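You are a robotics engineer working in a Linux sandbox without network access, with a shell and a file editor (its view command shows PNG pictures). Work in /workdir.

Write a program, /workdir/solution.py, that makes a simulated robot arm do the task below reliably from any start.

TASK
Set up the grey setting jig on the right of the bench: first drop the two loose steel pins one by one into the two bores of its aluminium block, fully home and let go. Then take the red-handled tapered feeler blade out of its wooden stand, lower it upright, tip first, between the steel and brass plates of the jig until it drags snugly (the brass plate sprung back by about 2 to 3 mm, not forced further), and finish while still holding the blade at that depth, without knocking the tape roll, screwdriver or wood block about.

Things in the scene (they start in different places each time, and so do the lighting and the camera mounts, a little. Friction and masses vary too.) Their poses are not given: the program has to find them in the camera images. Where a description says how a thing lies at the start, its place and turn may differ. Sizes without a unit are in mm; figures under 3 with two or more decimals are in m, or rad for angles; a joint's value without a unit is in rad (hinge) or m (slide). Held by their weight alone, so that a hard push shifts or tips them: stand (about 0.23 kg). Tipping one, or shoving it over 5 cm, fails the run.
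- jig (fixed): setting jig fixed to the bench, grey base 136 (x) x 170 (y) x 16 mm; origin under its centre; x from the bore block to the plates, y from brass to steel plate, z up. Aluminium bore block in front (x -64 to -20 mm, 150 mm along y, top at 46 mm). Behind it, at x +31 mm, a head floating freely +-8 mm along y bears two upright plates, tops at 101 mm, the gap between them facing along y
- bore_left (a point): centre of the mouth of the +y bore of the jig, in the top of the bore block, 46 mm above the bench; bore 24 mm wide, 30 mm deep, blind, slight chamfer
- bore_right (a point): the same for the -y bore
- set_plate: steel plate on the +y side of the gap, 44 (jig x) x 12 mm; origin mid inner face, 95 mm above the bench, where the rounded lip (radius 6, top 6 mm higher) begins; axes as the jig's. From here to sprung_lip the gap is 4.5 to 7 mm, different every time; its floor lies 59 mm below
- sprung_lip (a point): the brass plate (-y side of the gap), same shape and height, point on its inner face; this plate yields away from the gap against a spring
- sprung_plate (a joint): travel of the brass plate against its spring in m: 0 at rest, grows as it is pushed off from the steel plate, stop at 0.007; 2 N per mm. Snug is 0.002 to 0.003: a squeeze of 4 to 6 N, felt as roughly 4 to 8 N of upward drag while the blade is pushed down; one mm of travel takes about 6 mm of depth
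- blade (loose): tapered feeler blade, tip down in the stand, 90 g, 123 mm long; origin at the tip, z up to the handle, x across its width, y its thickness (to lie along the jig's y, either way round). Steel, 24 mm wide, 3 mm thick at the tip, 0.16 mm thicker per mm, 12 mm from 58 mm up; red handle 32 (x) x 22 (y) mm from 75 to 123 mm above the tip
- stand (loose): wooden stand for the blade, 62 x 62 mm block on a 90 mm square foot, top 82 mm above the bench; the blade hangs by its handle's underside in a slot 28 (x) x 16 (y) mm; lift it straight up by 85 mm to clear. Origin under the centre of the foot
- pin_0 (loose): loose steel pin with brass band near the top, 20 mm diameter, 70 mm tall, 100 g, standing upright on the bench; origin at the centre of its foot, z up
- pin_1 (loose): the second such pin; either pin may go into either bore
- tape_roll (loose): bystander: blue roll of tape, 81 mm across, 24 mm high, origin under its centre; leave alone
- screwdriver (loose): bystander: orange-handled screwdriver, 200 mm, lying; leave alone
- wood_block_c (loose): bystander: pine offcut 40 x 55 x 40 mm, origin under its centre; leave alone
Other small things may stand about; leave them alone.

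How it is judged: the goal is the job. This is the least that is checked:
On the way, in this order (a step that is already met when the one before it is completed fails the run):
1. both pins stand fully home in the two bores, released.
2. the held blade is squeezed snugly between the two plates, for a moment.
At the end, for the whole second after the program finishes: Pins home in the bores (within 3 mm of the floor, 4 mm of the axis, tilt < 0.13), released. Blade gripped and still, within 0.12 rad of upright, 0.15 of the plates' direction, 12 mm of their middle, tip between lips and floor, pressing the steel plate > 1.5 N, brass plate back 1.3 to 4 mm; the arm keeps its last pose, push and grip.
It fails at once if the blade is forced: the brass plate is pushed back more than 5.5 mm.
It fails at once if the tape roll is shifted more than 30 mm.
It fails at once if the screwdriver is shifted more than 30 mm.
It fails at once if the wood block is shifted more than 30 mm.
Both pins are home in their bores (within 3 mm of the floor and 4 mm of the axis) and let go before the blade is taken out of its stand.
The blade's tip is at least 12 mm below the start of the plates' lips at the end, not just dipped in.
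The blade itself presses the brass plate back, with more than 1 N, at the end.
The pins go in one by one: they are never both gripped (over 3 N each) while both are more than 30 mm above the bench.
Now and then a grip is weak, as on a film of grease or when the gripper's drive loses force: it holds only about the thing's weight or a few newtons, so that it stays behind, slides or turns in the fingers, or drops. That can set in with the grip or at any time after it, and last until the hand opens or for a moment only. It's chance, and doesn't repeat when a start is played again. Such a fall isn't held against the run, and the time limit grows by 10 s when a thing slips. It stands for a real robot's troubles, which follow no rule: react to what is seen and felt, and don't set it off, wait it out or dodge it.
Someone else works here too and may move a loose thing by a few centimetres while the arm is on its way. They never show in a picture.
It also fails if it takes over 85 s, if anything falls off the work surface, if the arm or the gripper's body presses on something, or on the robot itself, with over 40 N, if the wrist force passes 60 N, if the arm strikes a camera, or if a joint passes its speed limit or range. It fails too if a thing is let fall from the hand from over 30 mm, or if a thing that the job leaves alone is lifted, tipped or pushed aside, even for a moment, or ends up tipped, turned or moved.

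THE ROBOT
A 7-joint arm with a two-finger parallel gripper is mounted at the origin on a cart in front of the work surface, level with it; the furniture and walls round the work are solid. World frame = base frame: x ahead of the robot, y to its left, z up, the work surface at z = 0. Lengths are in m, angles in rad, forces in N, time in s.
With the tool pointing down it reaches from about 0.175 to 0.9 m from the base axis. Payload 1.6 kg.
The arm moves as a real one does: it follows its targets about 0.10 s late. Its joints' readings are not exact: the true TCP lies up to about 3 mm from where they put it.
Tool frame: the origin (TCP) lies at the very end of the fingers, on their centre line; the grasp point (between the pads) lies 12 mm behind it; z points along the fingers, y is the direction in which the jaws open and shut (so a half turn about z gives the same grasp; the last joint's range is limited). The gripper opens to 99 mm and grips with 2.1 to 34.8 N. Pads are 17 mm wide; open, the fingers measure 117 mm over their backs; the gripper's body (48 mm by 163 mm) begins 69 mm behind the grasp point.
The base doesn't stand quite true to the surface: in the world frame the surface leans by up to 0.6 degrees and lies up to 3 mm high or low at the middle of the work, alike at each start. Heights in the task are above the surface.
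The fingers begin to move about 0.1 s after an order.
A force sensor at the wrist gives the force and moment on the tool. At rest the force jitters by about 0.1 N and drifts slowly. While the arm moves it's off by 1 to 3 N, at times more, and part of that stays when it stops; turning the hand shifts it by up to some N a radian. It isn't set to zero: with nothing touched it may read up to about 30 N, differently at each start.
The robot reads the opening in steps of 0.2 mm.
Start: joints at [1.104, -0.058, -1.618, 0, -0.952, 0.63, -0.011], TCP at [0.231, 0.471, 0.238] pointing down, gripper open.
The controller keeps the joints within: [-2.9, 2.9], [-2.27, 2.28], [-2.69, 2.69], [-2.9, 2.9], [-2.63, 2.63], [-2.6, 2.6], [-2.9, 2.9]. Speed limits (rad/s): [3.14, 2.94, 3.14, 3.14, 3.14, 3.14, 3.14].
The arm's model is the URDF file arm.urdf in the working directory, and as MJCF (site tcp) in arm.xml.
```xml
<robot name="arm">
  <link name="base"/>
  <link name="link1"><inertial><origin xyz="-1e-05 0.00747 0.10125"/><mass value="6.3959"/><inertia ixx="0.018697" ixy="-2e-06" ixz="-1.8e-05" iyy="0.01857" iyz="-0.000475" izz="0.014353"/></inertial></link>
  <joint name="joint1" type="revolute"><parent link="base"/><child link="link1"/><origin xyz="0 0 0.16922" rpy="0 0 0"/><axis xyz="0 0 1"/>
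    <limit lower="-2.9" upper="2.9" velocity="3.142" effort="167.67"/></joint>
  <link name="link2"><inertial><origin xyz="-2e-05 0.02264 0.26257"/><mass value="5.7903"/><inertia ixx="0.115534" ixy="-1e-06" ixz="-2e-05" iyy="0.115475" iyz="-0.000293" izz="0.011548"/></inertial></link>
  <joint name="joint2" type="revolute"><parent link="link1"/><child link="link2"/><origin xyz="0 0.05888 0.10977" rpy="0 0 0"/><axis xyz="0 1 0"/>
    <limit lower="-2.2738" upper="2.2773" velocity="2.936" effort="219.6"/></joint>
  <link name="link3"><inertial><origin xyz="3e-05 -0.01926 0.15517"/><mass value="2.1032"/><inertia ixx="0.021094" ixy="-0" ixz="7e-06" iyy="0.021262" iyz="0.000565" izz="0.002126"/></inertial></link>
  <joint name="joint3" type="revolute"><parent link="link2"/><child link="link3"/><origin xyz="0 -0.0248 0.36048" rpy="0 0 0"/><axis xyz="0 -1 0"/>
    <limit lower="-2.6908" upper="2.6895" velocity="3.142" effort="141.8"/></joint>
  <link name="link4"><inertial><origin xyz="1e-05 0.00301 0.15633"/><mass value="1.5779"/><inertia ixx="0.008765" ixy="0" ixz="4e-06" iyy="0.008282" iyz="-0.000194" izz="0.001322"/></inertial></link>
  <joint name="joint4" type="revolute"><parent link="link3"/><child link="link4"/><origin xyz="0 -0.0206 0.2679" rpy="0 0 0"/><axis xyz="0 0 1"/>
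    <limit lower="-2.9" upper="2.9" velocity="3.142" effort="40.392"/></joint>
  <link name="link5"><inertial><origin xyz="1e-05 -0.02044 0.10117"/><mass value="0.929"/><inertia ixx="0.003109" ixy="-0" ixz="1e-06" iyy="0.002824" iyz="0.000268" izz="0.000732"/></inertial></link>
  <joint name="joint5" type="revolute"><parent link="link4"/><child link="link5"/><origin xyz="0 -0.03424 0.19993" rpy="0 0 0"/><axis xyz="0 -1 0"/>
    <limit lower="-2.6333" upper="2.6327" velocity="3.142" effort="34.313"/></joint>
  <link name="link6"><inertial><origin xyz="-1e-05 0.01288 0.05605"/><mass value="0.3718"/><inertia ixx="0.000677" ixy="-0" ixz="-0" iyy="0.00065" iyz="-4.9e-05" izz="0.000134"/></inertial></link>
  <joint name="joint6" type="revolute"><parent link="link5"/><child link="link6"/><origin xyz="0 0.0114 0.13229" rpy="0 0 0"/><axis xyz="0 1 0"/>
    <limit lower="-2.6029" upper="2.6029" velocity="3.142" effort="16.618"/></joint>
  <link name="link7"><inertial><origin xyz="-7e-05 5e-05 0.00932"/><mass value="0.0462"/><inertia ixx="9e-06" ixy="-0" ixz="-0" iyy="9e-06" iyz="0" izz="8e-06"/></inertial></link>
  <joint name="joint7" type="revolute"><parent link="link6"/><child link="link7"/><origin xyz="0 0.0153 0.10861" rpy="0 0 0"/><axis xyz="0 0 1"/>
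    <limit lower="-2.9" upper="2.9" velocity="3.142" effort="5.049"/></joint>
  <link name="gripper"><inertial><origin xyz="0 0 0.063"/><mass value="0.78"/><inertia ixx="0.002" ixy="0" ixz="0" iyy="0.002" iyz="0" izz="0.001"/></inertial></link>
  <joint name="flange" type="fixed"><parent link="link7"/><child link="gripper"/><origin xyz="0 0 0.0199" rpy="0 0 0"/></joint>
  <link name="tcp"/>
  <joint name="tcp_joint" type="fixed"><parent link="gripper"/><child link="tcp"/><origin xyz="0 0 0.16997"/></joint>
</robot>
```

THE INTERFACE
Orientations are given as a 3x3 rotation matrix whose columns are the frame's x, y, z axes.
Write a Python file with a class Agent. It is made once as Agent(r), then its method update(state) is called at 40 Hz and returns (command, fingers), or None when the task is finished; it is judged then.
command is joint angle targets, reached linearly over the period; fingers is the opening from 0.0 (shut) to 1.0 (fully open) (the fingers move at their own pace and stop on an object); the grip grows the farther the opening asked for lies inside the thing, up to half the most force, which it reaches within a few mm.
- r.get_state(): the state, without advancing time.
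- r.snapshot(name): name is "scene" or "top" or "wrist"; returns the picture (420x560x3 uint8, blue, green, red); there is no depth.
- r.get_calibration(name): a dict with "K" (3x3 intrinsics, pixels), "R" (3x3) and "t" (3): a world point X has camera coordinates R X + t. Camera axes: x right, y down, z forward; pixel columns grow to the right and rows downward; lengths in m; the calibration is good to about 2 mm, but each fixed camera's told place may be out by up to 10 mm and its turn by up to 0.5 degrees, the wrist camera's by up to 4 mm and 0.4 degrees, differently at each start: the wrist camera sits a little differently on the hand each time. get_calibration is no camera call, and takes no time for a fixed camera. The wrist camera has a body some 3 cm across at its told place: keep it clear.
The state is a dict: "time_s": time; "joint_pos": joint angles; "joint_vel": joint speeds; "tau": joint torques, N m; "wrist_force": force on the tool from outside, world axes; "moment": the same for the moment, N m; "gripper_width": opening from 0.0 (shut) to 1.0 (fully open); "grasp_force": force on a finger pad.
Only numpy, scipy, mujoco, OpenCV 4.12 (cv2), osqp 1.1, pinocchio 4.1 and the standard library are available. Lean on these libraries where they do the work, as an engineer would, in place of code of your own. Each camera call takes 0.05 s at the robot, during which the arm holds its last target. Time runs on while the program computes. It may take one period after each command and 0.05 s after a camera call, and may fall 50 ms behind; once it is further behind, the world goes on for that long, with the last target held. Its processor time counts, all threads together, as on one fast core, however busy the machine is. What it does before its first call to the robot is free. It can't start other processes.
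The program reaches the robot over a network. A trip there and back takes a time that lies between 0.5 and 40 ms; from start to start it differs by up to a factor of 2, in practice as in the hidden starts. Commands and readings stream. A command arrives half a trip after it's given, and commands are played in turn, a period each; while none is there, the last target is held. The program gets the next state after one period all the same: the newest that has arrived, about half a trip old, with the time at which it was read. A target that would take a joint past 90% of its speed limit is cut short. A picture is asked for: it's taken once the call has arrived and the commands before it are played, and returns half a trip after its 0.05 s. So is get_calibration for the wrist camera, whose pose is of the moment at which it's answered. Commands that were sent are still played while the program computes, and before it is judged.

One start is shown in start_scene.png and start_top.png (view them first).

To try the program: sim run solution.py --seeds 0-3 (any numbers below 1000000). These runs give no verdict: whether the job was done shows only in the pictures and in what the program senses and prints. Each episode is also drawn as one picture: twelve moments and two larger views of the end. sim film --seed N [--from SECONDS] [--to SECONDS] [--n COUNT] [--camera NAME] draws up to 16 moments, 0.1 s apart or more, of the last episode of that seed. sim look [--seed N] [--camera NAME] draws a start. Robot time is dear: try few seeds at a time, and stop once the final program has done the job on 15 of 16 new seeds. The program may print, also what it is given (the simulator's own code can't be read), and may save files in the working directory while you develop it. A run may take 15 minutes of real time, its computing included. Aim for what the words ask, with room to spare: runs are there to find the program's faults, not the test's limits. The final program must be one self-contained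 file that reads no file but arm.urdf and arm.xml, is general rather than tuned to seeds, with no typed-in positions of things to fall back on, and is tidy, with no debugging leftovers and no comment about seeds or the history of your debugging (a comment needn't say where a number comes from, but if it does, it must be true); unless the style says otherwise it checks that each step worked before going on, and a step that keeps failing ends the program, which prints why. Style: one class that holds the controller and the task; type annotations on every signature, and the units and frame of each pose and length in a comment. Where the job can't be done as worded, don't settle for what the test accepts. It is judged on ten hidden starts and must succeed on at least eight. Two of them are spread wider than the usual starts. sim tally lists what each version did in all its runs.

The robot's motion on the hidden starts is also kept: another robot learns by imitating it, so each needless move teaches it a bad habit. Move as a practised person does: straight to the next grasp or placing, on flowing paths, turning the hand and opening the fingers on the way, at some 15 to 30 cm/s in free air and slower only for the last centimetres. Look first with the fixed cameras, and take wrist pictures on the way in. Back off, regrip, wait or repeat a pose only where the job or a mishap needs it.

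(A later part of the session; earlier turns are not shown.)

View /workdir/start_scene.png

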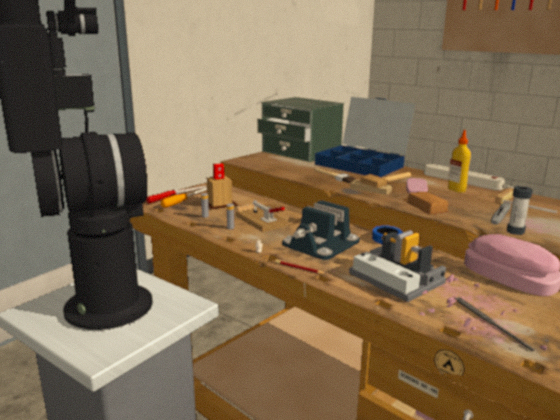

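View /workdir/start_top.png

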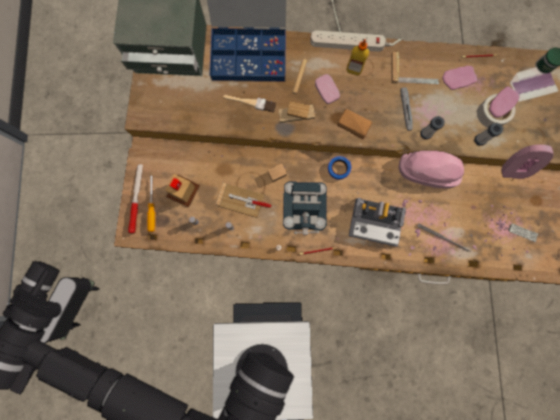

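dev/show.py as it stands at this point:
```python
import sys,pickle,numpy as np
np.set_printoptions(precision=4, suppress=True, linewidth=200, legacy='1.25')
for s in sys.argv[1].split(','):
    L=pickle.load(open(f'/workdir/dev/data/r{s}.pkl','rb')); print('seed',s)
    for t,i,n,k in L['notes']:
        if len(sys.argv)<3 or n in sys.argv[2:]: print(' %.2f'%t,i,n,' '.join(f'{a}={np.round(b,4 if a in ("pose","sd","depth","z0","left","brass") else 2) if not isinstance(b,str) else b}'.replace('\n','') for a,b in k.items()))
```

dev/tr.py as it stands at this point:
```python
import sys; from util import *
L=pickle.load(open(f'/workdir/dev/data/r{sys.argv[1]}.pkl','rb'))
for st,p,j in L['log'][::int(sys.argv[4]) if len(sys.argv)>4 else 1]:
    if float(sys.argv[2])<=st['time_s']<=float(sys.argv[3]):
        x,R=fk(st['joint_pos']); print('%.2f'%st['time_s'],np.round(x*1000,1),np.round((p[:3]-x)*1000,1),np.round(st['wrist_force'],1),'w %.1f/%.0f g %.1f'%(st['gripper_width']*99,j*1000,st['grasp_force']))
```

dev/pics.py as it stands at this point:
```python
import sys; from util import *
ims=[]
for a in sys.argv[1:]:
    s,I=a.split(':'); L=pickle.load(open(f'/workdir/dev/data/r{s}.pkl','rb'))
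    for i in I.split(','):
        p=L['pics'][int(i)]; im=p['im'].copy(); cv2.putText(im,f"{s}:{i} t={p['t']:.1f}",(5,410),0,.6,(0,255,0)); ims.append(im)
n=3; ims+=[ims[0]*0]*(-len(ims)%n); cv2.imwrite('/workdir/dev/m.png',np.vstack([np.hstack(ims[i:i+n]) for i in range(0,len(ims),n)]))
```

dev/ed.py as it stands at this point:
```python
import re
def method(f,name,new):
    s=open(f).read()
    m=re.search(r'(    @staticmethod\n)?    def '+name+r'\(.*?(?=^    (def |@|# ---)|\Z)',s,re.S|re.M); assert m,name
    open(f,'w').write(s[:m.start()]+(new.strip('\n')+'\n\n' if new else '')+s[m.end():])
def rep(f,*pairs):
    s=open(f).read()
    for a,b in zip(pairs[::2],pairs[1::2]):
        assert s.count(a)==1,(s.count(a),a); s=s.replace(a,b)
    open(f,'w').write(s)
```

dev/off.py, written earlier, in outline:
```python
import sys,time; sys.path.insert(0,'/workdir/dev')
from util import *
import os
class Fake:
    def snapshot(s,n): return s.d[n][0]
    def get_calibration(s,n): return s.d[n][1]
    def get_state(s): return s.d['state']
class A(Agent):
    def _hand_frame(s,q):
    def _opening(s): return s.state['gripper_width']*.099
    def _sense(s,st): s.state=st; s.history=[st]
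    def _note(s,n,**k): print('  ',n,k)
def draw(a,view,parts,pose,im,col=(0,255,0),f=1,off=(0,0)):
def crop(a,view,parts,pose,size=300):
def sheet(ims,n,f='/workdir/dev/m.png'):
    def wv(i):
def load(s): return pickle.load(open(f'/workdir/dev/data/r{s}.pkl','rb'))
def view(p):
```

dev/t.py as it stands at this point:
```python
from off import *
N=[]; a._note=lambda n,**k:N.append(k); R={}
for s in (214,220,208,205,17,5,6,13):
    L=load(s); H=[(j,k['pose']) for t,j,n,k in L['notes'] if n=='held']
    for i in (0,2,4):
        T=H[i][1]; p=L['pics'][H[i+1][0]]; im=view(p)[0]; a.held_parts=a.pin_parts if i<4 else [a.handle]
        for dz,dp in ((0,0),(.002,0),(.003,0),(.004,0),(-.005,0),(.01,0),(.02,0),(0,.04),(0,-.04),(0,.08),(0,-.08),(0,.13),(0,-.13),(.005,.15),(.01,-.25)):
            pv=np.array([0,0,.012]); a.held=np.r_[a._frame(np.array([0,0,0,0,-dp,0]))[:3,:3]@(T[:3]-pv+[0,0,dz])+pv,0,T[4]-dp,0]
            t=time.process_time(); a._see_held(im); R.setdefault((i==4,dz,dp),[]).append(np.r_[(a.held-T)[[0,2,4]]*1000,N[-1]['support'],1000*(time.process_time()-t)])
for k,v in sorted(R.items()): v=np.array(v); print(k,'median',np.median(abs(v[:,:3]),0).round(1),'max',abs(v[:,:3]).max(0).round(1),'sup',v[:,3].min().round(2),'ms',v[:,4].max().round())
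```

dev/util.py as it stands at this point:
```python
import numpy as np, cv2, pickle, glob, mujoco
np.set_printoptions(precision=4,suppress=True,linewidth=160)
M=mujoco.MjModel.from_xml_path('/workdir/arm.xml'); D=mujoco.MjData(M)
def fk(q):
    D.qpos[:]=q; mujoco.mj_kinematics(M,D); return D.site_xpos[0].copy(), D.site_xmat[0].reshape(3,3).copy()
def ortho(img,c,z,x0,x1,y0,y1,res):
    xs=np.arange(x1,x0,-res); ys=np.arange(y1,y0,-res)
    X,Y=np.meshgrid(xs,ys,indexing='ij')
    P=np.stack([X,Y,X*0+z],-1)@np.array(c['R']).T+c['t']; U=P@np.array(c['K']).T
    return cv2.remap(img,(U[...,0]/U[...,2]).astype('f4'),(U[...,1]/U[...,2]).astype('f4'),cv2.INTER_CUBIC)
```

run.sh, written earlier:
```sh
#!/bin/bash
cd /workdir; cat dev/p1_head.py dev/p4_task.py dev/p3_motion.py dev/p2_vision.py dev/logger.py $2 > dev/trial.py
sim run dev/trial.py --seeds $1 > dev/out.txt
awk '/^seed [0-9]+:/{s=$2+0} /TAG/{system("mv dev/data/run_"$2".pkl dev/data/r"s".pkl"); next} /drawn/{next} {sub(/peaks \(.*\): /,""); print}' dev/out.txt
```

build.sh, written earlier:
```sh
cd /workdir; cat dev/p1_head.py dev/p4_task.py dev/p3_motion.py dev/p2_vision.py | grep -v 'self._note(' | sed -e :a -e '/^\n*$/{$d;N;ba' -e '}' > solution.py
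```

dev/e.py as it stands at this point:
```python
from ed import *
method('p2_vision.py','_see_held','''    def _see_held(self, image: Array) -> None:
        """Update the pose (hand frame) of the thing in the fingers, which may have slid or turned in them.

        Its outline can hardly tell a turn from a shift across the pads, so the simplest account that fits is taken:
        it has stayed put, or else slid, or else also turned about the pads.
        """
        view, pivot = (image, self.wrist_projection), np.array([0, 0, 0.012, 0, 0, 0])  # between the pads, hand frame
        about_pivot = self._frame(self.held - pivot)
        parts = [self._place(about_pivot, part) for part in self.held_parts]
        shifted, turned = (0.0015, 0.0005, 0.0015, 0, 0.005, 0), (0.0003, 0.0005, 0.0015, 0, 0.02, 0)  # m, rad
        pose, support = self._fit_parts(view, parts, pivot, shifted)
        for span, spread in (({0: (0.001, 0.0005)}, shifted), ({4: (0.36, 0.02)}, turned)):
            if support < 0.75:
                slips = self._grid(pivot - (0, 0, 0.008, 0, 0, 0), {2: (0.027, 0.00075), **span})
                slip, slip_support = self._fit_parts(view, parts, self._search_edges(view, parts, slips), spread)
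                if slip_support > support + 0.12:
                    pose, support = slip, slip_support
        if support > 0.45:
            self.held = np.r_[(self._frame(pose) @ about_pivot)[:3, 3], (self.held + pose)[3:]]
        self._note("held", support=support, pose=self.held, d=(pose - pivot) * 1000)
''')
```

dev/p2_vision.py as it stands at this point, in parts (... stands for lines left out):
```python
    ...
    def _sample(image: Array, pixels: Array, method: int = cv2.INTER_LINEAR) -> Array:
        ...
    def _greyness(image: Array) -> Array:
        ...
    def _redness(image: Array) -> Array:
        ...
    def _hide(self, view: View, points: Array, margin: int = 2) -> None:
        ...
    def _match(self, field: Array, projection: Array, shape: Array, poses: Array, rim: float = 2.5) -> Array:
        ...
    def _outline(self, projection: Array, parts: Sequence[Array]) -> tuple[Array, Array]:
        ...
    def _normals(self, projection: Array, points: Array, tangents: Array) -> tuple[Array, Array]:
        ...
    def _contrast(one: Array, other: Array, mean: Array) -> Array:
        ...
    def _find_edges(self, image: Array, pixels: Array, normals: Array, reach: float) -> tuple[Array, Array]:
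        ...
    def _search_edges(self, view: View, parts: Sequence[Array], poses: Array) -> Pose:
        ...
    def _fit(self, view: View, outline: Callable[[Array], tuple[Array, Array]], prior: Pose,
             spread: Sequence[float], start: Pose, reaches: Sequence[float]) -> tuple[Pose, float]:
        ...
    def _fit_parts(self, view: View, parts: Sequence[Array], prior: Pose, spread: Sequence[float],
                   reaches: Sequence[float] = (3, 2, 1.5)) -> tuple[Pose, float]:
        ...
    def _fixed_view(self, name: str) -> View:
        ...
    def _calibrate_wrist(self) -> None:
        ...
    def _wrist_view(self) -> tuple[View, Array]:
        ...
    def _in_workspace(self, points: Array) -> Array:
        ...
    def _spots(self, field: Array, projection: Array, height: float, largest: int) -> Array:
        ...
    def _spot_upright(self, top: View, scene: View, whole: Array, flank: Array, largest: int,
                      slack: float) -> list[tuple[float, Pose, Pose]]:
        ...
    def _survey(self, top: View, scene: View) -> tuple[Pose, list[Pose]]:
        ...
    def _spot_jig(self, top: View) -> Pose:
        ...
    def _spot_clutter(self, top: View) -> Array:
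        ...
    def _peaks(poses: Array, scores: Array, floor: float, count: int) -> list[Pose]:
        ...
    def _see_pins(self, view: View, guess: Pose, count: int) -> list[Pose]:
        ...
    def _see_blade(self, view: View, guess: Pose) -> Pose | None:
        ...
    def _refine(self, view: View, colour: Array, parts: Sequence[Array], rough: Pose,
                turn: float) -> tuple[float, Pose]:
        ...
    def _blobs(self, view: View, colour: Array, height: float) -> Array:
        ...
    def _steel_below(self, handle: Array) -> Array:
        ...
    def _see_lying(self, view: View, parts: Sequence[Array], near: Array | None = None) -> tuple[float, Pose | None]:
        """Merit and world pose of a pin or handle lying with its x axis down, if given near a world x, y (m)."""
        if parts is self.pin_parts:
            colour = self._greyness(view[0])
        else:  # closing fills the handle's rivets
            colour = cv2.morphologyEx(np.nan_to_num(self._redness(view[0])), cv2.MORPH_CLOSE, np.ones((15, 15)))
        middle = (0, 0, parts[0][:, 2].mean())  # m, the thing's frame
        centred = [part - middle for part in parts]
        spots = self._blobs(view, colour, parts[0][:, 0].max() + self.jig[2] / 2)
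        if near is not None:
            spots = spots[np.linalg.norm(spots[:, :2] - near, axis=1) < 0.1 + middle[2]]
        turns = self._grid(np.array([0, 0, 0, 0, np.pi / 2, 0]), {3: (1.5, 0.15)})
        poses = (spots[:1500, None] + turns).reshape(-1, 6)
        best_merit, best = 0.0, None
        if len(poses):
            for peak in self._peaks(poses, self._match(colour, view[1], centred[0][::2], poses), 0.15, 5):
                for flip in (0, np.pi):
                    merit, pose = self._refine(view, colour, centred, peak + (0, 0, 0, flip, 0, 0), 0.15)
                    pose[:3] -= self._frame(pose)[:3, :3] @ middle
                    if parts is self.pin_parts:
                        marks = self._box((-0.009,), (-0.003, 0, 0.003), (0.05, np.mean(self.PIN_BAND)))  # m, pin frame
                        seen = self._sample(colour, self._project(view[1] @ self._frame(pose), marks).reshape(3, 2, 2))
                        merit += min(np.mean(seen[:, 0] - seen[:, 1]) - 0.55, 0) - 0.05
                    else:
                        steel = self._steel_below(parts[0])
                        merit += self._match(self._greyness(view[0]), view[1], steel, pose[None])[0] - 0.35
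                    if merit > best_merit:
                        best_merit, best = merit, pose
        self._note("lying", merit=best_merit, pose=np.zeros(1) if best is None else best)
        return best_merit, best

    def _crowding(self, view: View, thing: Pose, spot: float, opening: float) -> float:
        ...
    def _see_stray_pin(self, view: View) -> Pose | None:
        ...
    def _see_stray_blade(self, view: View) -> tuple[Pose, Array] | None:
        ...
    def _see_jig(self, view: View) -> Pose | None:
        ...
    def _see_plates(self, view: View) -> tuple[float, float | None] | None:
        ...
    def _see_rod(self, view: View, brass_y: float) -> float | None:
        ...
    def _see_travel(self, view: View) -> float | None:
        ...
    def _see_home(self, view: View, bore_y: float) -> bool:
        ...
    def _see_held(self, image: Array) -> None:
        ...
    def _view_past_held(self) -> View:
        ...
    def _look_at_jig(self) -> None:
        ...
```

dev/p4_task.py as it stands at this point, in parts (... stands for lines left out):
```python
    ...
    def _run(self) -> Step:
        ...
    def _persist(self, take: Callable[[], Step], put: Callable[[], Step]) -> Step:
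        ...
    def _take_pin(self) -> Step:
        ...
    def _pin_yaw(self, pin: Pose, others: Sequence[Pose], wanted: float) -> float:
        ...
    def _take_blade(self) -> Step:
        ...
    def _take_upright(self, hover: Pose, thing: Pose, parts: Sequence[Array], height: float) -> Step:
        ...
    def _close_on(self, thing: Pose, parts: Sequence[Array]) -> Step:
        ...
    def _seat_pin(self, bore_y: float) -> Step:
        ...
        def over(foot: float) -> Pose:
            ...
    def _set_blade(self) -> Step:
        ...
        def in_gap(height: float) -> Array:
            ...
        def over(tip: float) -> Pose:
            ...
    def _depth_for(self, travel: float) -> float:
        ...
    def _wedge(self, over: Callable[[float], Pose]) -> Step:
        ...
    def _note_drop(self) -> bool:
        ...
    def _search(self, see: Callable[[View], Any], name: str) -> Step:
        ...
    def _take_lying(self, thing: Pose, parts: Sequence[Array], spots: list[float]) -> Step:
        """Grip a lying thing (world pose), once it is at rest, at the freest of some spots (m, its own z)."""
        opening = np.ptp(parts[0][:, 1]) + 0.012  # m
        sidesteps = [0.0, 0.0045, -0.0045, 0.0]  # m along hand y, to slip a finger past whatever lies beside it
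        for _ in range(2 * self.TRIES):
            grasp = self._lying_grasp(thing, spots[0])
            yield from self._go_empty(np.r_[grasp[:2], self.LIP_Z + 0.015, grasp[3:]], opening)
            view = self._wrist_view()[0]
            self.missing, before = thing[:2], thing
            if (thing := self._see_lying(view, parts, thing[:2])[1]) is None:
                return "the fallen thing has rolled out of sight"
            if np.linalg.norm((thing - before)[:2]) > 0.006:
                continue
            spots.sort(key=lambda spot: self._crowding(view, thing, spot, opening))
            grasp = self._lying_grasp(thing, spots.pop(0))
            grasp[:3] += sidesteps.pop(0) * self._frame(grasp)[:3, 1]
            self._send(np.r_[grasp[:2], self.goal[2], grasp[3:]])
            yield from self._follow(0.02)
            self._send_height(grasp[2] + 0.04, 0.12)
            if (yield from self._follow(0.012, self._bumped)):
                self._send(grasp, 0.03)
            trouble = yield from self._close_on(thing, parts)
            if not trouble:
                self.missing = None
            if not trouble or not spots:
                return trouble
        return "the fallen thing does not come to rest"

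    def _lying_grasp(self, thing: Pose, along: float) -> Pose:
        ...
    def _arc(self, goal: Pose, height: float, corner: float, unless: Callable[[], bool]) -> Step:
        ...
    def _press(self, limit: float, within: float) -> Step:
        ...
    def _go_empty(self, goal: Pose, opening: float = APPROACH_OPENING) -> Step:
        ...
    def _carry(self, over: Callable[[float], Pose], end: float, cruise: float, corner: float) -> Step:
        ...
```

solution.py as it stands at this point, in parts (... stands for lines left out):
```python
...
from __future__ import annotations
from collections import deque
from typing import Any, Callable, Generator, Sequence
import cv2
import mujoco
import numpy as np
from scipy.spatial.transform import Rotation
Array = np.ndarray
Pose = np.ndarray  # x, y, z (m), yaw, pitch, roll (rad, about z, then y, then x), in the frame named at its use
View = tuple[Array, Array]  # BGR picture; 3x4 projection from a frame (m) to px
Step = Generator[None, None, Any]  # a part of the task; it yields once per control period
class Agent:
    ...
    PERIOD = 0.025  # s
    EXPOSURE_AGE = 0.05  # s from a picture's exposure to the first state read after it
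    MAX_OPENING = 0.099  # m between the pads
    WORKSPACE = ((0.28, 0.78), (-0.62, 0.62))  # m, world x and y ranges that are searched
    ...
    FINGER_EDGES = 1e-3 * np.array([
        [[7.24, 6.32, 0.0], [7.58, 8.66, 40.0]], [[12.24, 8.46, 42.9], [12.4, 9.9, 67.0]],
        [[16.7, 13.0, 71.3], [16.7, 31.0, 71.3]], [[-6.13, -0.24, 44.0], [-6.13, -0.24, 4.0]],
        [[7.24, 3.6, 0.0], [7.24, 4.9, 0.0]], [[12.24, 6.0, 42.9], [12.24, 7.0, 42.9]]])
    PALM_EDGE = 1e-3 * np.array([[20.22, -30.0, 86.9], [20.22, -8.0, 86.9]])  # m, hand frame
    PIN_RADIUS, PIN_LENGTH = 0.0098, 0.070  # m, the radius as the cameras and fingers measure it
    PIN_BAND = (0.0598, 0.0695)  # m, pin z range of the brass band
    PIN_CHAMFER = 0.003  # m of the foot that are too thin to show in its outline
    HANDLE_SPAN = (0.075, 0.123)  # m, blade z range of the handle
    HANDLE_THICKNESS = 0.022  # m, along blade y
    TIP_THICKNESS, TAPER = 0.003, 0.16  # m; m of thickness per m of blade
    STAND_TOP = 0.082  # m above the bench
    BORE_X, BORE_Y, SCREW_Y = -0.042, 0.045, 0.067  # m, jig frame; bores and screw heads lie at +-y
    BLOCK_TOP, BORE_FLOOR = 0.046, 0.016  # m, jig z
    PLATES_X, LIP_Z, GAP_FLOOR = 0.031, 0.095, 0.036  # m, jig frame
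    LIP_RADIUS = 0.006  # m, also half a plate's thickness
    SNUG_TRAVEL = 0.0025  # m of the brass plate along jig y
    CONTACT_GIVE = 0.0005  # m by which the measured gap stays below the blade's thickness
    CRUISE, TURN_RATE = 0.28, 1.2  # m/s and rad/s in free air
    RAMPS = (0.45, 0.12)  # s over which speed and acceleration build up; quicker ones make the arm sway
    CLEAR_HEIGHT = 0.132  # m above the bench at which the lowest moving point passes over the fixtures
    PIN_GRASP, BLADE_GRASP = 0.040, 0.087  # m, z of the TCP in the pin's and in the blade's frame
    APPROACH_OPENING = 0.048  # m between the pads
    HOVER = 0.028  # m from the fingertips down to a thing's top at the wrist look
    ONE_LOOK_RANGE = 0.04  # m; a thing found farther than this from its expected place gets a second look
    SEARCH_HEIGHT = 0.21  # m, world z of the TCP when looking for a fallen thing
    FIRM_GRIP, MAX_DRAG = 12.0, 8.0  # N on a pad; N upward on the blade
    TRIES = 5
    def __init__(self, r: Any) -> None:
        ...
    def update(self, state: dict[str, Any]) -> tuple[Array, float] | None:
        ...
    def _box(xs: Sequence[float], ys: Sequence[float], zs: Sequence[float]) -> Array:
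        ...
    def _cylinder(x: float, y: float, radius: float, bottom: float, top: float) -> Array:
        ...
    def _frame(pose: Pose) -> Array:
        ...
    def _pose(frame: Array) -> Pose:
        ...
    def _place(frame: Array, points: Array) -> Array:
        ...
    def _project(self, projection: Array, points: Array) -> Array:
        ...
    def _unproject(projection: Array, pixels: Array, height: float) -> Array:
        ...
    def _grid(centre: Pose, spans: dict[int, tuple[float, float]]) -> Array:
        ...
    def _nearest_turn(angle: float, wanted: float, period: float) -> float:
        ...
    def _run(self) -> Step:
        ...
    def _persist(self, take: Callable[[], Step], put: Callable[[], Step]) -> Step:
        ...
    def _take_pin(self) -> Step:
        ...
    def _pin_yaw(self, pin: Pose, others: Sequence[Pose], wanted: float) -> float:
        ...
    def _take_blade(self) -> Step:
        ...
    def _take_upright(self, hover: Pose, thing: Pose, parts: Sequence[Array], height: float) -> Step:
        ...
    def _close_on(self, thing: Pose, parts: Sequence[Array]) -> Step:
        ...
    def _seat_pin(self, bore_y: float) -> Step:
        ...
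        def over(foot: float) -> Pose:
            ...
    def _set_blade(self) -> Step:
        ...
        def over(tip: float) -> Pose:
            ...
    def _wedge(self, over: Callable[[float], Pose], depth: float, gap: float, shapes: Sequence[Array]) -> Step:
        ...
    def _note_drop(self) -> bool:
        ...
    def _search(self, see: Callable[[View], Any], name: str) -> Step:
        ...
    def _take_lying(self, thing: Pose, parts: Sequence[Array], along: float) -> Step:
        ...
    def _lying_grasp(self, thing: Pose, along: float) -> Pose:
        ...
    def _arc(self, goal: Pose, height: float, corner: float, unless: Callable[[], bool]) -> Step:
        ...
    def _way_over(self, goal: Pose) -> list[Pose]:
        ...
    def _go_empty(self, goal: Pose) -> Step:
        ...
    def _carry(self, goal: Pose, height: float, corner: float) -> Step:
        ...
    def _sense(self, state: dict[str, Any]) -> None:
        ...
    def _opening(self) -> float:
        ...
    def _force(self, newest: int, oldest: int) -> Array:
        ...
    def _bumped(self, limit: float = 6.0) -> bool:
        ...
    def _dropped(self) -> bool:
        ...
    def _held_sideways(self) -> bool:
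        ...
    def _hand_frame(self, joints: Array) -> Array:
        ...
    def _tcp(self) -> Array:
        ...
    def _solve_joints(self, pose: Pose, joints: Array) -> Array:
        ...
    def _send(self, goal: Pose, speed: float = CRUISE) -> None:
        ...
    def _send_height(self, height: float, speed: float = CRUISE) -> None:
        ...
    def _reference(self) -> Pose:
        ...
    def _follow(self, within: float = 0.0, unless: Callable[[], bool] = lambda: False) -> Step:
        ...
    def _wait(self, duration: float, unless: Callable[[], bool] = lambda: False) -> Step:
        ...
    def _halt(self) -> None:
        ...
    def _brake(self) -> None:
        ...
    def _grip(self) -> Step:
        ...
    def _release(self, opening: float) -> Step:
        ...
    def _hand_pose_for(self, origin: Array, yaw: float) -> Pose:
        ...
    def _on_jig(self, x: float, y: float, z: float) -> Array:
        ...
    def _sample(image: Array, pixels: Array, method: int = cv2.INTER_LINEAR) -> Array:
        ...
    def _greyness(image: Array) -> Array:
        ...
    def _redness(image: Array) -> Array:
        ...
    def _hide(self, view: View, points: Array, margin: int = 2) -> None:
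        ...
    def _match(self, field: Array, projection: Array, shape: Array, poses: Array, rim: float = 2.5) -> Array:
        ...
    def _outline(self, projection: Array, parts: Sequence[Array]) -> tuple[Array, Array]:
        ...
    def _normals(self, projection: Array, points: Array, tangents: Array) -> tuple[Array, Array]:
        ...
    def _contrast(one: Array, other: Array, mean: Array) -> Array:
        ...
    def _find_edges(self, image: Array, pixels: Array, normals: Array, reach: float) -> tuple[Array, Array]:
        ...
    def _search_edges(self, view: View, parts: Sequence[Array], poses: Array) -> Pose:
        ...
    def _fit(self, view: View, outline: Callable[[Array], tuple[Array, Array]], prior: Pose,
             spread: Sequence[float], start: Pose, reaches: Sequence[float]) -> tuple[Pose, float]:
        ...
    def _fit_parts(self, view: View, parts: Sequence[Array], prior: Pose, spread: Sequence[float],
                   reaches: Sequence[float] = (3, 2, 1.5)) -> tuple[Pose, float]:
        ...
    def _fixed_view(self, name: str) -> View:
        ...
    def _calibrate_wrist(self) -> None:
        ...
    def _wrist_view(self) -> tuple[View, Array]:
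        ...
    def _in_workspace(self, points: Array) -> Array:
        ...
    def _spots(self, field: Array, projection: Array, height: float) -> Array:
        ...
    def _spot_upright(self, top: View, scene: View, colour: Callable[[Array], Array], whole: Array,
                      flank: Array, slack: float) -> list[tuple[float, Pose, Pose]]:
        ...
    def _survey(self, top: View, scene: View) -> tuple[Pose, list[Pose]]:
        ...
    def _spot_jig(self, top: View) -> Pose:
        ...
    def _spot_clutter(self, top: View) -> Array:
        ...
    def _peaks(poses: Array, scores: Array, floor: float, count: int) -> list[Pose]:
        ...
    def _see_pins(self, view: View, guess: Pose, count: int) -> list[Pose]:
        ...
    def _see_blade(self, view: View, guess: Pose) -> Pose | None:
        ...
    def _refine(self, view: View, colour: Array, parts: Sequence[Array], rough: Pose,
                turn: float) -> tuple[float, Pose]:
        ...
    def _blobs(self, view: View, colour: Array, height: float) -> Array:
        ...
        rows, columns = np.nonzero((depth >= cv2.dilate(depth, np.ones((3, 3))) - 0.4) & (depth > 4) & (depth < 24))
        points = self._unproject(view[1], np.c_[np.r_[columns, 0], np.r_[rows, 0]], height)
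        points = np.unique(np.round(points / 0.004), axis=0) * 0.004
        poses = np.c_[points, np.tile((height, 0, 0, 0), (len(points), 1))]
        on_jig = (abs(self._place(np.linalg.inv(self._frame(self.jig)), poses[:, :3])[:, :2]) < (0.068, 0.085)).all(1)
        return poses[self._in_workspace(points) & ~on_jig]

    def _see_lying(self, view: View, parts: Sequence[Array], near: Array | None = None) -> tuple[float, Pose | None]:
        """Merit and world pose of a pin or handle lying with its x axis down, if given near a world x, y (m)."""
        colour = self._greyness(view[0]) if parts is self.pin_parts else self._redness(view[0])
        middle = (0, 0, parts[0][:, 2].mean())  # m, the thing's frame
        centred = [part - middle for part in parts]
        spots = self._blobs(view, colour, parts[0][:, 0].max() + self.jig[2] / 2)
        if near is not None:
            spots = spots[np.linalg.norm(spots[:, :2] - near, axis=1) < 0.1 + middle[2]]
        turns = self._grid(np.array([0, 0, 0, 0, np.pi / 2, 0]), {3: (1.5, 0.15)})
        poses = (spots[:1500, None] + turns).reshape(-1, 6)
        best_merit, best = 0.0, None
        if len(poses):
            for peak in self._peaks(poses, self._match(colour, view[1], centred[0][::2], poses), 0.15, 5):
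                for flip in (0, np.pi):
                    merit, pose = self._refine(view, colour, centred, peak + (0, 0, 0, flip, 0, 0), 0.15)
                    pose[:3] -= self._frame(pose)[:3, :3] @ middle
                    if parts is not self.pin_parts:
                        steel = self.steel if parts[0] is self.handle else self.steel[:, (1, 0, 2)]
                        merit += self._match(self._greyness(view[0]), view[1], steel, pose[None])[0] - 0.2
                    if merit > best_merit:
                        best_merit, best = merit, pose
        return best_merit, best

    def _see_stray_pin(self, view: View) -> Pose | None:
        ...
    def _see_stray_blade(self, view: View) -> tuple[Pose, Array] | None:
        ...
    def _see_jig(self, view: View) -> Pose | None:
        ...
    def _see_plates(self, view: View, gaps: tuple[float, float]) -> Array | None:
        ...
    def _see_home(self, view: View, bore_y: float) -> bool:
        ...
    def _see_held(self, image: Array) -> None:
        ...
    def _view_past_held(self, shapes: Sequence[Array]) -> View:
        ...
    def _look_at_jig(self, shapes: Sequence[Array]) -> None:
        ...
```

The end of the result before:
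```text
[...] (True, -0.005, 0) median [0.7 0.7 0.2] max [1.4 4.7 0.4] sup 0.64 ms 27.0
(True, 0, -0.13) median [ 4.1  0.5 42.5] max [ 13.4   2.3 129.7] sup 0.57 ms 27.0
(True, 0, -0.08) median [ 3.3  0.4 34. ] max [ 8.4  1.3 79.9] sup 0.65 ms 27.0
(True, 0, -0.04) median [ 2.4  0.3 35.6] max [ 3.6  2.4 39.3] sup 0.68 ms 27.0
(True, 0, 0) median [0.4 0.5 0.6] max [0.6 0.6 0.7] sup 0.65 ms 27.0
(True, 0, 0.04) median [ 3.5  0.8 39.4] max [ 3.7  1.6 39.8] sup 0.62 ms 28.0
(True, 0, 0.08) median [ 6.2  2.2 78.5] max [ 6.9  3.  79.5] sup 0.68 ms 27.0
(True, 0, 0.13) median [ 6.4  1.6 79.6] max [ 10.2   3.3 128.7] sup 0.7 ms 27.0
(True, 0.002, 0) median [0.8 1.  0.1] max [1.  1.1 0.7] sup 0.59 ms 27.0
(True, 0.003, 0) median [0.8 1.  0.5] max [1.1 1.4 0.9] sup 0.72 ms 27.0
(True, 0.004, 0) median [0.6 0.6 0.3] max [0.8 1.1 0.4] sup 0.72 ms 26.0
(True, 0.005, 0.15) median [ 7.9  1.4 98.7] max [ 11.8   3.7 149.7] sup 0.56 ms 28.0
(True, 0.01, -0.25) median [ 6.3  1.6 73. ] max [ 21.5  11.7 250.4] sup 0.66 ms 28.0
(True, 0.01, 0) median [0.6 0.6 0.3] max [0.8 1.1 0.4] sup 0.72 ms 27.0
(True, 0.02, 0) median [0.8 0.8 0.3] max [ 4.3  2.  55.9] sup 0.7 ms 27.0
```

```bash
cd /workdir/dev; cat > inj3.py <<'EOF'

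_Logged = Agent
class Agent(_Logged):
    PLAN = {0: (-1, 0.75, 0.002), 2: (0.1, 0.075, 0.0001), 3: (-1, 0.75, 0.002), 4: ('w', 1.2, -0.00015)}  # carry: distance, duration, opening beyond the thing
    n = -1; until = 0; w = 0
    def _carry(s, *a):
        s.n += 1; yield from super()._carry(*a)
    def update(s, st):
        out = super().update(st)
        if out and s.n in s.PLAN:
            d, T, w = s.PLAN[s.n]; far = np.linalg.norm((s._tcp() - s.source[:3])[:2])
            if (far > .3 and s._tcp()[2] < .165) if d == 'w' else far > d:
                s.PLAN = {k: v for k, v in s.PLAN.items() if k != s.n}; s.until = st['time_s'] + T; s.w = (s._opening() + w) / .099; print('INJECT', round(st['time_s'], 2))
        return (out[0], s.w) if out and st['time_s'] < s.until else out
EOF
./run.sh 18 dev/inj3.py; python3 show.py 18 held wedge home| cut -c1-150
```

```text
seed 18: ran (36.08 s, 0.12 s of it while the program computed)
  {'wrist_N': 2.31, 'joint_speed': 0.21}; upsets: ['pin_0 was moved 35 mm at 2.0 s']
  printed:
    INJECT 3.64
    4.6 s: the pin slipped out of the fingers
    INJECT 17.28
    INJECT 24.48
    25.4 s: the blade slipped out of the fingers
    INJECT 32.33
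    Done: blade 31 mm deep, brass plate back 2.5 mm by picture and depth
1 run
seed 18
 3.71 4 held support=1.0 pose=[-0.0004 -0.0001 -0.0404 -0.      0.0016 -0.    ] d=[-0.19 -0.14 -0.48 -0.    1.09 -0.  ]
 6.54 6 held support=0.98 pose=[-0.     -0.0001 -0.0393  0.      0.0003  0.    ] d=[ 0.1  -0.05  0.53  0.   -0.28  0.  ]
 9.71 7 held support=0.99 pose=[-0.0004 -0.0001 -0.0397  0.      0.0021  0.    ] d=[-0.3  -0.09 -0.38 -0.    1.87 -0.  ]
 11.57 8 home support=0.79 d=[1.26 1.45]
 15.98 10 held support=0.97 pose=[ 0.      0.0001 -0.0403  0.      0.0012  0.    ] d=[ 0.09  0.1  -0.45  0.    0.75  0.  ]
 18.75 11 held support=0.85 pose=[-0.0003 -0.     -0.0408  0.      0.0016  0.    ] d=[-0.32 -0.1  -0.52  0.    0.42  0.  ]
 20.14 12 home support=0.82 d=[1.32 1.08]
 24.55 14 held support=0.92 pose=[-0.      0.0001 -0.0863  0.      0.      0.    ] d=[ 0.11  0.07  0.87  0.   -0.71  0.  ]
 27.43 16 held support=0.97 pose=[ 0.0001  0.0001 -0.0856  0.     -0.0005  0.    ] d=[ 0.2   0.07  1.21  0.   -0.97  0.  ]
 31.15 17 held support=0.86 pose=[ 0.      0.0001 -0.0857  0.     -0.0005  0.    ] d=[-0.12  0.02 -0.12  0.    0.    0.  ]
 33.24 18 held support=1.0 pose=[ 0.0004  0.0001 -0.0855  0.     -0.0011  0.    ] d=[ 0.29 -0.03  0.29  0.   -0.53  0.  ]
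 33.24 18 wedge by_depth=2.47 seen=2.55 drag=2.38 rest=[47.63 47.86 47.89]
 34.52 19 held support=1.0 pose=[ 0.0008 -0.0001 -0.0851  0.     -0.0017  0.    ] d=[ 0.39 -0.11  0.37  0.   -0.67 -0.  ]
 34.52 19 wedge by_depth=2.4 seen=2.48 drag=-1.59 rest=[47.63 47.86 47.89]
```

```bash
cd /workdir/dev; python3 tr.py 18 17.25 17.6 1; sed 's/PLAN = {0.*/PLAN = {0: (0.1, 0.125, 0.0001), 1: (0.1, 0.15, 0.0001), 2: (0.12, 0.125, 0.0001)}/' inj3.py > inj4.py; ./run.sh 19 dev/inj4.py; python3 show.py 19 held wedge home| cut -c1-150
```

```text
17.26 [474.  -45.2 167.9] [ -7.5 -36.   -0. ] [-0.5 -5.7 -1.2] w 19.5/8 g 17.4
17.28 [472.4 -52.1 167.9] [ -7.4 -35.9  -0. ] [-0.5 -5.8 -1.1] w 19.5/8 g 17.4
17.31 [471.  -59.  167.9] [ -7.5 -35.9  -0. ] [-1.7 -6.  -1.5] w 19.5/8 g 17.4
17.33 [469.5 -65.9 167.9] [ -7.5 -35.8  -0.1] [-0.9 -6.1 -0.8] w 19.5/8 g 17.4
17.36 [468.  -72.8 167.9] [ -7.5 -35.8  -0.1] [ 0.3 -5.2 -0.7] w 19.5/8 g 17.4
17.38 [466.5 -79.6 167.9] [ -7.5 -35.8  -0.1] [ 0.3 -4.3 -0.2] w 19.5/8 g 17.4
17.41 [464.9 -86.5 168. ] [ -7.3 -35.8  -0.1] [-0.3 -4.8 -1.2] w 19.5/8 g 17.4
17.43 [463.2 -93.3 168. ] [ -7.2 -35.8  -0.1] [-0.2 -4.5 -1.4] w 19.5/8 g 17.4
17.46 [ 461.6 -100.1  168. ] [ -7.1 -35.8  -0.1] [-0.6 -5.2 -2.2] w 19.7/8 g 11.8
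17.48 [ 460.1 -106.9  168. ] [ -7.  -35.8  -0.1] [ 0.1 -5.1 -2.8] w 19.5/8 g 17.5
17.51 [ 458.6 -113.8  168. ] [ -7.  -35.9  -0.1] [ 0.1 -3.4 -1.2] w 19.5/8 g 17.4
17.53 [ 457.  -120.6  167.9] [ -7.  -35.9  -0.1] [-0.4 -2.7  0.9] w 19.5/8 g 17.4
17.56 [ 455.4 -127.4  167.8] [ -6.9 -35.9  -0. ] [-1.8 -2.7 -0.6] w 19.5/8 g 17.4
17.58 [ 453.8 -134.2  167.8] [ -6.7 -36.    0.1] [-1.5 -2.7 -0.8] w 19.5/8 g 17.4
seed 19: ran (29.17 s, 0.07 s of it while the program computed)
  {'wrist_N': 2.09, 'joint_speed': 0.29}
  printed:
    INJECT 4.7
    INJECT 14.41
    INJECT 23.34
    Done: blade 34 mm deep, brass plate back 2.4 mm by picture and depth
1 run
seed 19
 3.40 4 held support=1.0 pose=[-0.0006 -0.0001 -0.0409 -0.      0.003   0.    ] d=[-0.37 -0.09 -1.11 -0.    2.87  0.  ]
 6.78 5 held support=1.0 pose=[-0.001  -0.0002 -0.0413 -0.      0.005   0.    ] d=[-0.28 -0.07 -0.48 -0.    1.96  0.  ]
 8.68 6 home support=0.81 d=[ 0.76 -1.12]
 13.08 8 held support=0.91 pose=[-0.0004 -0.     -0.0404  0.      0.0036  0.    ] d=[-0.15 -0.   -0.53  0.    3.4   0.  ]
 16.18 9 held support=0.87 pose=[-0.0005  0.0001 -0.0406 -0.      0.006   0.    ] d=[-0.06  0.06 -0.17 -0.    2.4   0.  ]
 17.56 10 home support=0.89 d=[0.57 0.97]
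 21.84 12 held support=1.0 pose=[-0.0003 -0.     -0.087   0.      0.0005  0.    ] d=[-0.11 -0.01  0.16  0.   -0.2   0.  ]
 25.48 13 held support=0.75 pose=[-0.0005  0.0002 -0.0872  0.      0.0007  0.    ] d=[-0.25  0.16 -0.2   0.    0.24  0.  ]
 27.68 14 held support=0.94 pose=[ 0.      0.     -0.0867  0.      0.      0.    ] d=[ 0.48 -0.15  0.45 -0.   -0.69 -0.  ]
 27.68 14 wedge by_depth=2.46 seen=2.31 drag=2.68 rest=[48.15 47.93 47.92]
```

```bash
cd /workdir/dev; python3 tr.py 19 14.5 14.75 1;  python3 tr.py 19 23.42 23.7 1; sed 's/PLAN = {0.*/PLAN = {0: (0.1, 0.1, 0.0008), 1: (0.1, 0.125, 0.0007), 2: (0.12, 0.125, 0.0007)}/' inj3.py > inj4.py; ./run.sh 20 dev/inj4.py; python3 show.py 20 held wedge home| cut -c1-150
```

```text
14.51 [469.1   5.  168.9] [ -5.4 -36.8  -0.8] [-2.5 -9.5  7.3] w 19.5/8 g 17.4
14.53 [468.1  -1.9 168.9] [ -5.4 -36.8  -0.9] [-3.4 -9.   6.1] w 19.5/8 g 17.4
14.56 [467.1  -8.9 168.9] [ -5.4 -36.7  -0.9] [-2.9 -8.7  5.2] w 19.5/8 g 17.4
14.58 [466.1 -15.8 168.9] [ -5.4 -36.7  -0.9] [-2.3 -9.4  5.4] w 19.7/8 g 11.8
14.61 [465.1 -22.7 168.9] [ -5.4 -36.7  -0.9] [-1.9 -7.8  6. ] w 19.7/8 g 8.6
14.63 [464.1 -29.7 168.9] [ -5.5 -36.7  -0.9] [-2.5 -9.3  6.4] w 19.8/8 g 7.4
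14.66 [463.1 -36.6 168.9] [ -5.5 -36.7  -0.9] [-2.  -8.7  6.6] w 19.8/8 g 7.0
14.68 [462.  -43.5 168.9] [ -5.5 -36.7  -0.9] [-1.9 -8.8  6.5] w 19.8/8 g 6.8
14.71 [460.9 -50.4 168.9] [ -5.3 -36.7  -0.9] [-2.6 -8.4  5.5] w 19.5/8 g 17.6
14.73 [459.7 -57.3 168.9] [ -5.2 -36.8  -0.8] [-2.8 -8.2  5.5] w 19.5/8 g 17.4
23.44 [498.7  95.1 226.3] [ -0.8 -36.3   0.2] [-1.3 -8.6  7. ] w 21.8/10 g 17.4
23.47 [498.4  88.2 226.4] [ -0.8 -36.3   0.2] [-0.3 -9.4  7.4] w 21.8/10 g 17.4
23.49 [498.1  81.2 226.4] [ -0.7 -36.3   0.2] [-1.3 -9.4  6.6] w 21.8/10 g 17.4
23.52 [497.7  74.2 226.3] [ -0.7 -36.3   0.2] [-2.3 -9.4  6.1] w 22.0/10 g 7.6
23.54 [497.4  67.2 226.3] [ -0.7 -36.3   0.2] [-2.8 -9.7  5.5] w 22.0/10 g 3.6
23.57 [497.1  60.2 226.3] [ -0.7 -36.4   0.2] [-2.  -9.5  4.5] w 22.0/10 g 2.7
23.59 [496.7  53.3 226.3] [ -0.7 -36.4   0.2] [ -2.8 -10.1   4.7] w 21.8/10 g 17.4
23.62 [496.4  46.3 226.3] [ -0.7 -36.4   0.2] [-2.  -9.3  5.4] w 21.8/10 g 17.4
23.64 [496.1  39.3 226.3] [ -0.7 -36.4   0.2] [ -2.6 -10.    5.2] w 21.8/10 g 17.4
23.67 [495.8  32.3 226.3] [ -0.7 -36.4   0.2] [-2.8 -8.4  5.7] w 21.8/10 g 17.4
23.69 [495.5  25.3 226.3] [ -0.7 -36.4   0.2] [-2.  -9.3  6.1] w 21.8/10 g 17.4
seed 20: ran (30.42 s, 0.62 s of it while the program computed)
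  {'wrist_N': 1.71, 'joint_speed': 0.38}; upsets: ['pin_0 was moved 26 mm at 1.7 s']
  printed:
    INJECT 4.91
    5.2 s: the pin slipped out of the fingers
    INJECT 12.95
    13.2 s: the pin slipped out of the fingers
    INJECT 20.24
    20.5 s: the pin slipped out of the fingers
    25.9 s: the fallen thing has rolled out of sight
    28.9 s: the fallen thing has rolled out of sight
    Giving up: 5 tries failed, the last because the fallen thing has rolled out of sight
1 run
seed 20
 3.61 4 held support=0.98 pose=[ 0.0001 -0.0001 -0.0406  0.      0.0023  0.    ] d=[ 0.27 -0.15 -0.57  0.    1.68  0.  ]
 11.05 7 held support=0.82 pose=[-0.0534  0.0001 -0.0234 -0.      1.0691  0.    ] d=[ 1.43  0.13 -0.87 -0.   -1.52  0.  ]
 18.78 10 held support=0.4 pose=[-0.0464  0.     -0.0003  0.      1.3698  0.    ] d=[ 0.34  0.1  -3.2  -0.    0.42  0.  ]
```

```bash
cd /workdir/dev; python3 show.py 20 lying lean | cut -c1-150; python3 pics.py 20:9,10,11,12,13,14
```

View /workdir/dev/m.png

```text
seed 20
 6.25 5 lying merit=0.22 pose=[ 0.42   -0.0868  0.0105  1.6014  1.5708  0.    ]
 6.25 5 lean pose=[ 0.4186 -0.0408  0.004   1.6014  0.5     0.    ] hit=[0 0]
 8.25 6 lying merit=0.42 pose=[ 0.4204 -0.0849  0.0095  1.6009  1.5708  0.    ]
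 8.25 6 lean pose=[ 0.4186 -0.0259  0.0031  1.6009  0.5     0.    ] hit=[0 0]
 14.17 8 lying merit=0.26 pose=[ 0.3902 -0.2484  0.0099 -1.4806  1.5708 -0.    ]
 14.17 8 lean pose=[ 0.3943 -0.2943  0.0011 -1.4806  0.2     0.    ] hit=[12 15]
 16.02 9 lying merit=0.4 pose=[ 0.3908 -0.2498  0.0097 -1.4865  1.5708 -0.    ]
 16.02 9 lean pose=[ 0.3947 -0.2957  0.0009 -1.4865  0.2     0.    ] hit=[13 16]
 21.78 11 lying merit=0.0 pose=[0.]
 22.67 12 lying merit=0.0 pose=[0.]
 24.02 13 lying merit=0.17 pose=[ 0.2953 -0.4944  0.0099 -1.0057  1.5708 -0.    ]
 24.02 13 lean pose=[ 0.3199 -0.5332  0.0035 -1.0057  0.5     0.    ] hit=[0 0]
 25.92 14 lying merit=0.0 pose=[0.]
 27.38 15 lying merit=0.28 pose=[ 0.2916 -0.4967  0.0093 -1.0143  1.5708 -0.    ]
 27.38 15 lean pose=[ 0.3159 -0.5358  0.0029 -1.0143  0.5     0.    ] hit=[0 0]
 28.92 16 lying merit=0.0 pose=[0.]
```

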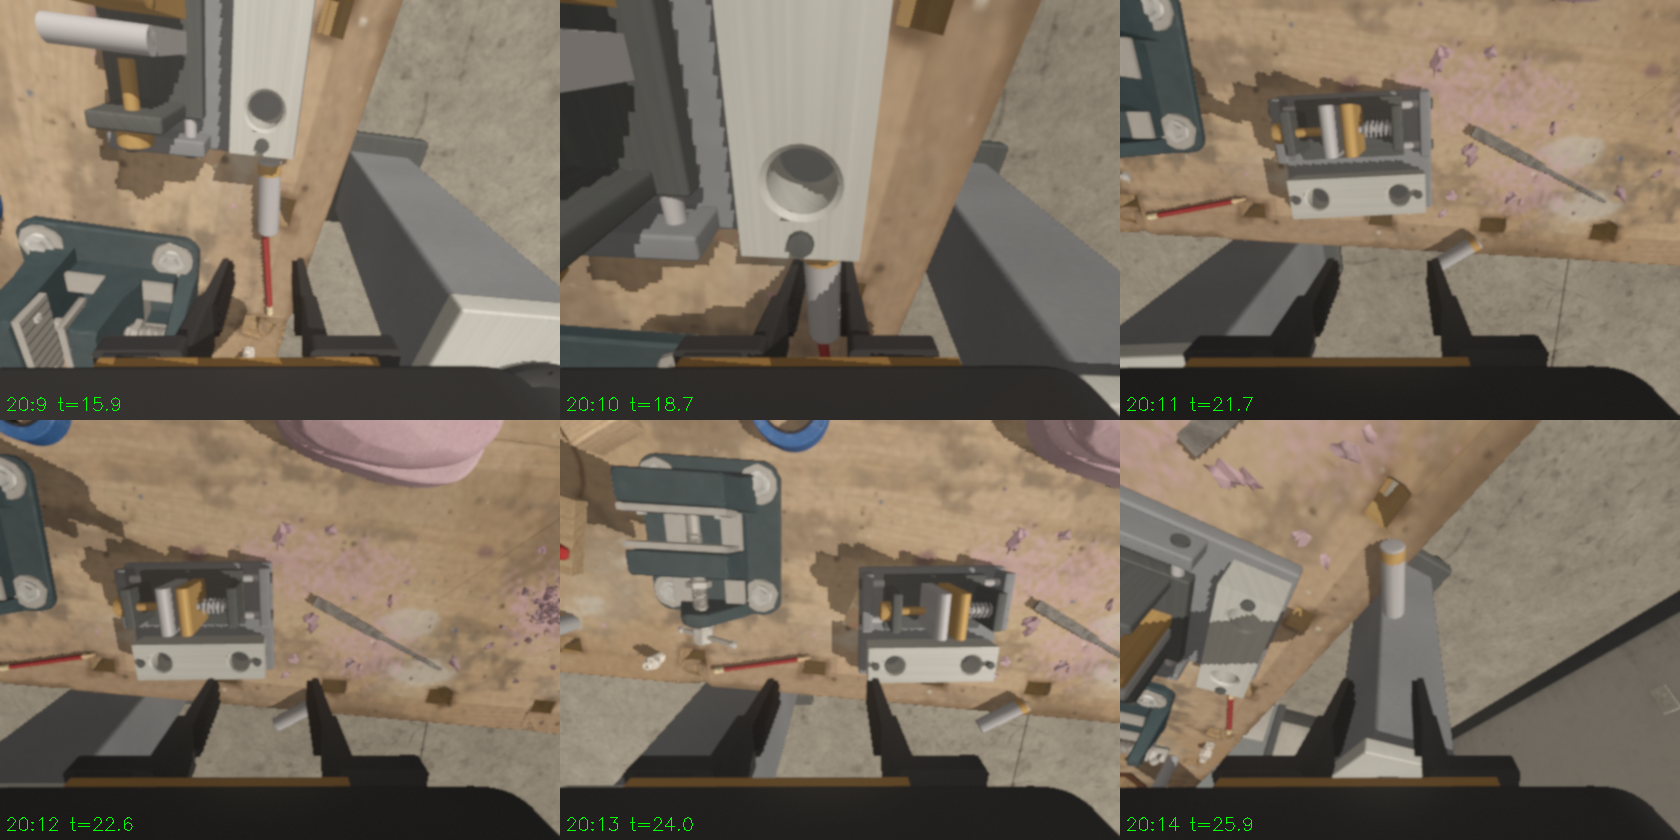

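```bash
cd /workdir/dev; cat > e.py <<'EOF'
from ed import *
rep('p2_vision.py','near: Array | None = None) -> tuple[float, Pose | None]:','near: Pose | None = None) -> tuple[float, Pose | None]:',
'if given near a world x, y (m)."""','if given near a world pose."""',
'''np.linalg.norm(spots[:, :2] - near, axis=1) < 0.1 + middle[2]]
''','''np.linalg.norm((spots - near)[:, :2], axis=1) < 0.1 + middle[2]]
''')
s=open('p2_vision.py').read()
i=s.index('        best_merit, best = 0.0, None\n        if len(poses):'); j=s.index('        self._note("lying"')
s=s[:i]+'''        peaks = [] if near is None else [np.r_[near[:3] + self._frame(near)[:3, :3] @ middle, near[3:]]]
        if len(poses):
            peaks += self._peaks(poses, self._match(colour, view[1], centred[0][::2], poses), 0.15, 5)
        best_merit, best = 0.0, None
        for peak in peaks:
            for flip in (0, np.pi):
                merit, pose = self._refine(view, colour, centred, peak + (0, 0, 0, flip, 0, 0), 0.15)
                pose[:3] -= self._frame(pose)[:3, :3] @ middle
                if parts is self.pin_parts:
                    marks = self._box((-0.009,), (-0.003, 0, 0.003), (0.05, np.mean(self.PIN_BAND)))  # m, pin frame
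                    seen = self._sample(colour, self._project(view[1] @ self._frame(pose), marks).reshape(3, 2, 2))
                    merit += min(np.mean(seen[:, 0] - seen[:, 1]) - 0.55, 0) - 0.05
                else:
                    steel = self._steel_below(parts[0])
                    merit += self._match(self._greyness(view[0]), view[1], steel, pose[None])[0] - 0.35
                if merit > best_merit:
                    best_merit, best = merit, pose
'''+s[j:]
open('p2_vision.py','w').write(s)
rep('p4_task.py','self._see_lying(view, parts, thing[:2])','self._see_lying(view, parts, thing)')
EOF
python3 e.py; cat > t.py <<'EOF'
from off import *
a._note=lambda n,**k:None
L=load(20); a.jig=L['pics'][14]['jig']
for j in (6,9,14): print(a._see_lying(view(L['pics'][j]),a.pin_parts,note(L,j-1,'lying')[0]['pose']))
EOF
cd ..; python3 dev/t.py; sh dev/build.sh; python3 - <<'EOF'
import ast,re
s=open('/workdir/solution.py').read(); t=ast.parse(s); print(len(s.splitlines()),'lines; long:',[i+1 for i,l in enumerate(s.splitlines()) if len(l)>120])
for n in ast.walk(t):
    if isinstance(n,ast.FunctionDef):
        if n.returns is None or any(a.annotation is None and a.arg!='self' for a in n.args.args): print('annot',n.name)
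        if len(re.findall(r'\b'+n.name+r'\b',s))<2: print('unused fn',n.name)
        st={x.id for x in ast.walk(n) if isinstance(x,ast.Name) and isinstance(x.ctx,ast.Store)}|{a.arg for a in n.args.args}; ld={x.id for x in ast.walk(n) if isinstance(x,ast.Name) and isinstance(x.ctx,ast.Load)}
        if st-ld-{'_'}: print('unused',n.name,st-ld-{'_'})
for c in set(re.findall(r'\b[A-Z][A-Z_]{3,}\b',s)):
    if len(re.findall(r'\b'+c+r'\b',s))<2 and 'cv2.'+c not in s: print('const',c)
print(re.findall(r'.*(?:seed|debug|TODO|_note).*',s))
EOF
cd dev; python3 - <<'EOF'
from util import *
L=pickle.load(open('data/r19.pkl','rb')); T=np.array([l[0]['time_s'] for l in L['log']]); X=np.array([fk(l[0]['joint_pos'])[0] for l in L['log']]); W=[l[0]['gripper_width'] for l in L['log']]
v=np.linalg.norm(X[4:]-X[:-4],axis=1)/(T[4:]-T[:-4]); im=np.full((400,1800,3),255,'u1')
for g in range(5): cv2.line(im,(0,380-g*90),(1800,380-g*90),(210,)*3); cv2.putText(im,f'{g/10}',(0,378-g*90),0,.4,0)
for g in range(30): cv2.putText(im,str(g),(g*60,395),0,.4,0)
for t,y,c in ((T[2:-2],v,(255,0,0)),(T,X[:,2],(0,160,0)),(T,np.array(W)*.099,(0,0,255))): cv2.polylines(im,[np.c_[t*60,380-y*900].astype('i4')],False,c)
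cv2.imwrite('f.png',im)
EOF
```

View /workdir/dev/f.png

```text
(0.4173357471884512, array([ 0.4204, -0.0849,  0.0095,  1.6009,  1.5708,  0.    ]))
(0.41054571732561623, array([ 0.3908, -0.2499,  0.0098, -1.4867,  1.5708, -0.    ]))
(0.09442467097855194, array([ 0.2939, -0.4987,  0.0087, -1.0155,  1.5708, -0.    ]))
1168 lines; long: []
unused fn __init__
unused fn update
['            if self._note_drop():', '        self._note_drop()', '    def _note_drop(self) -> bool:']
```

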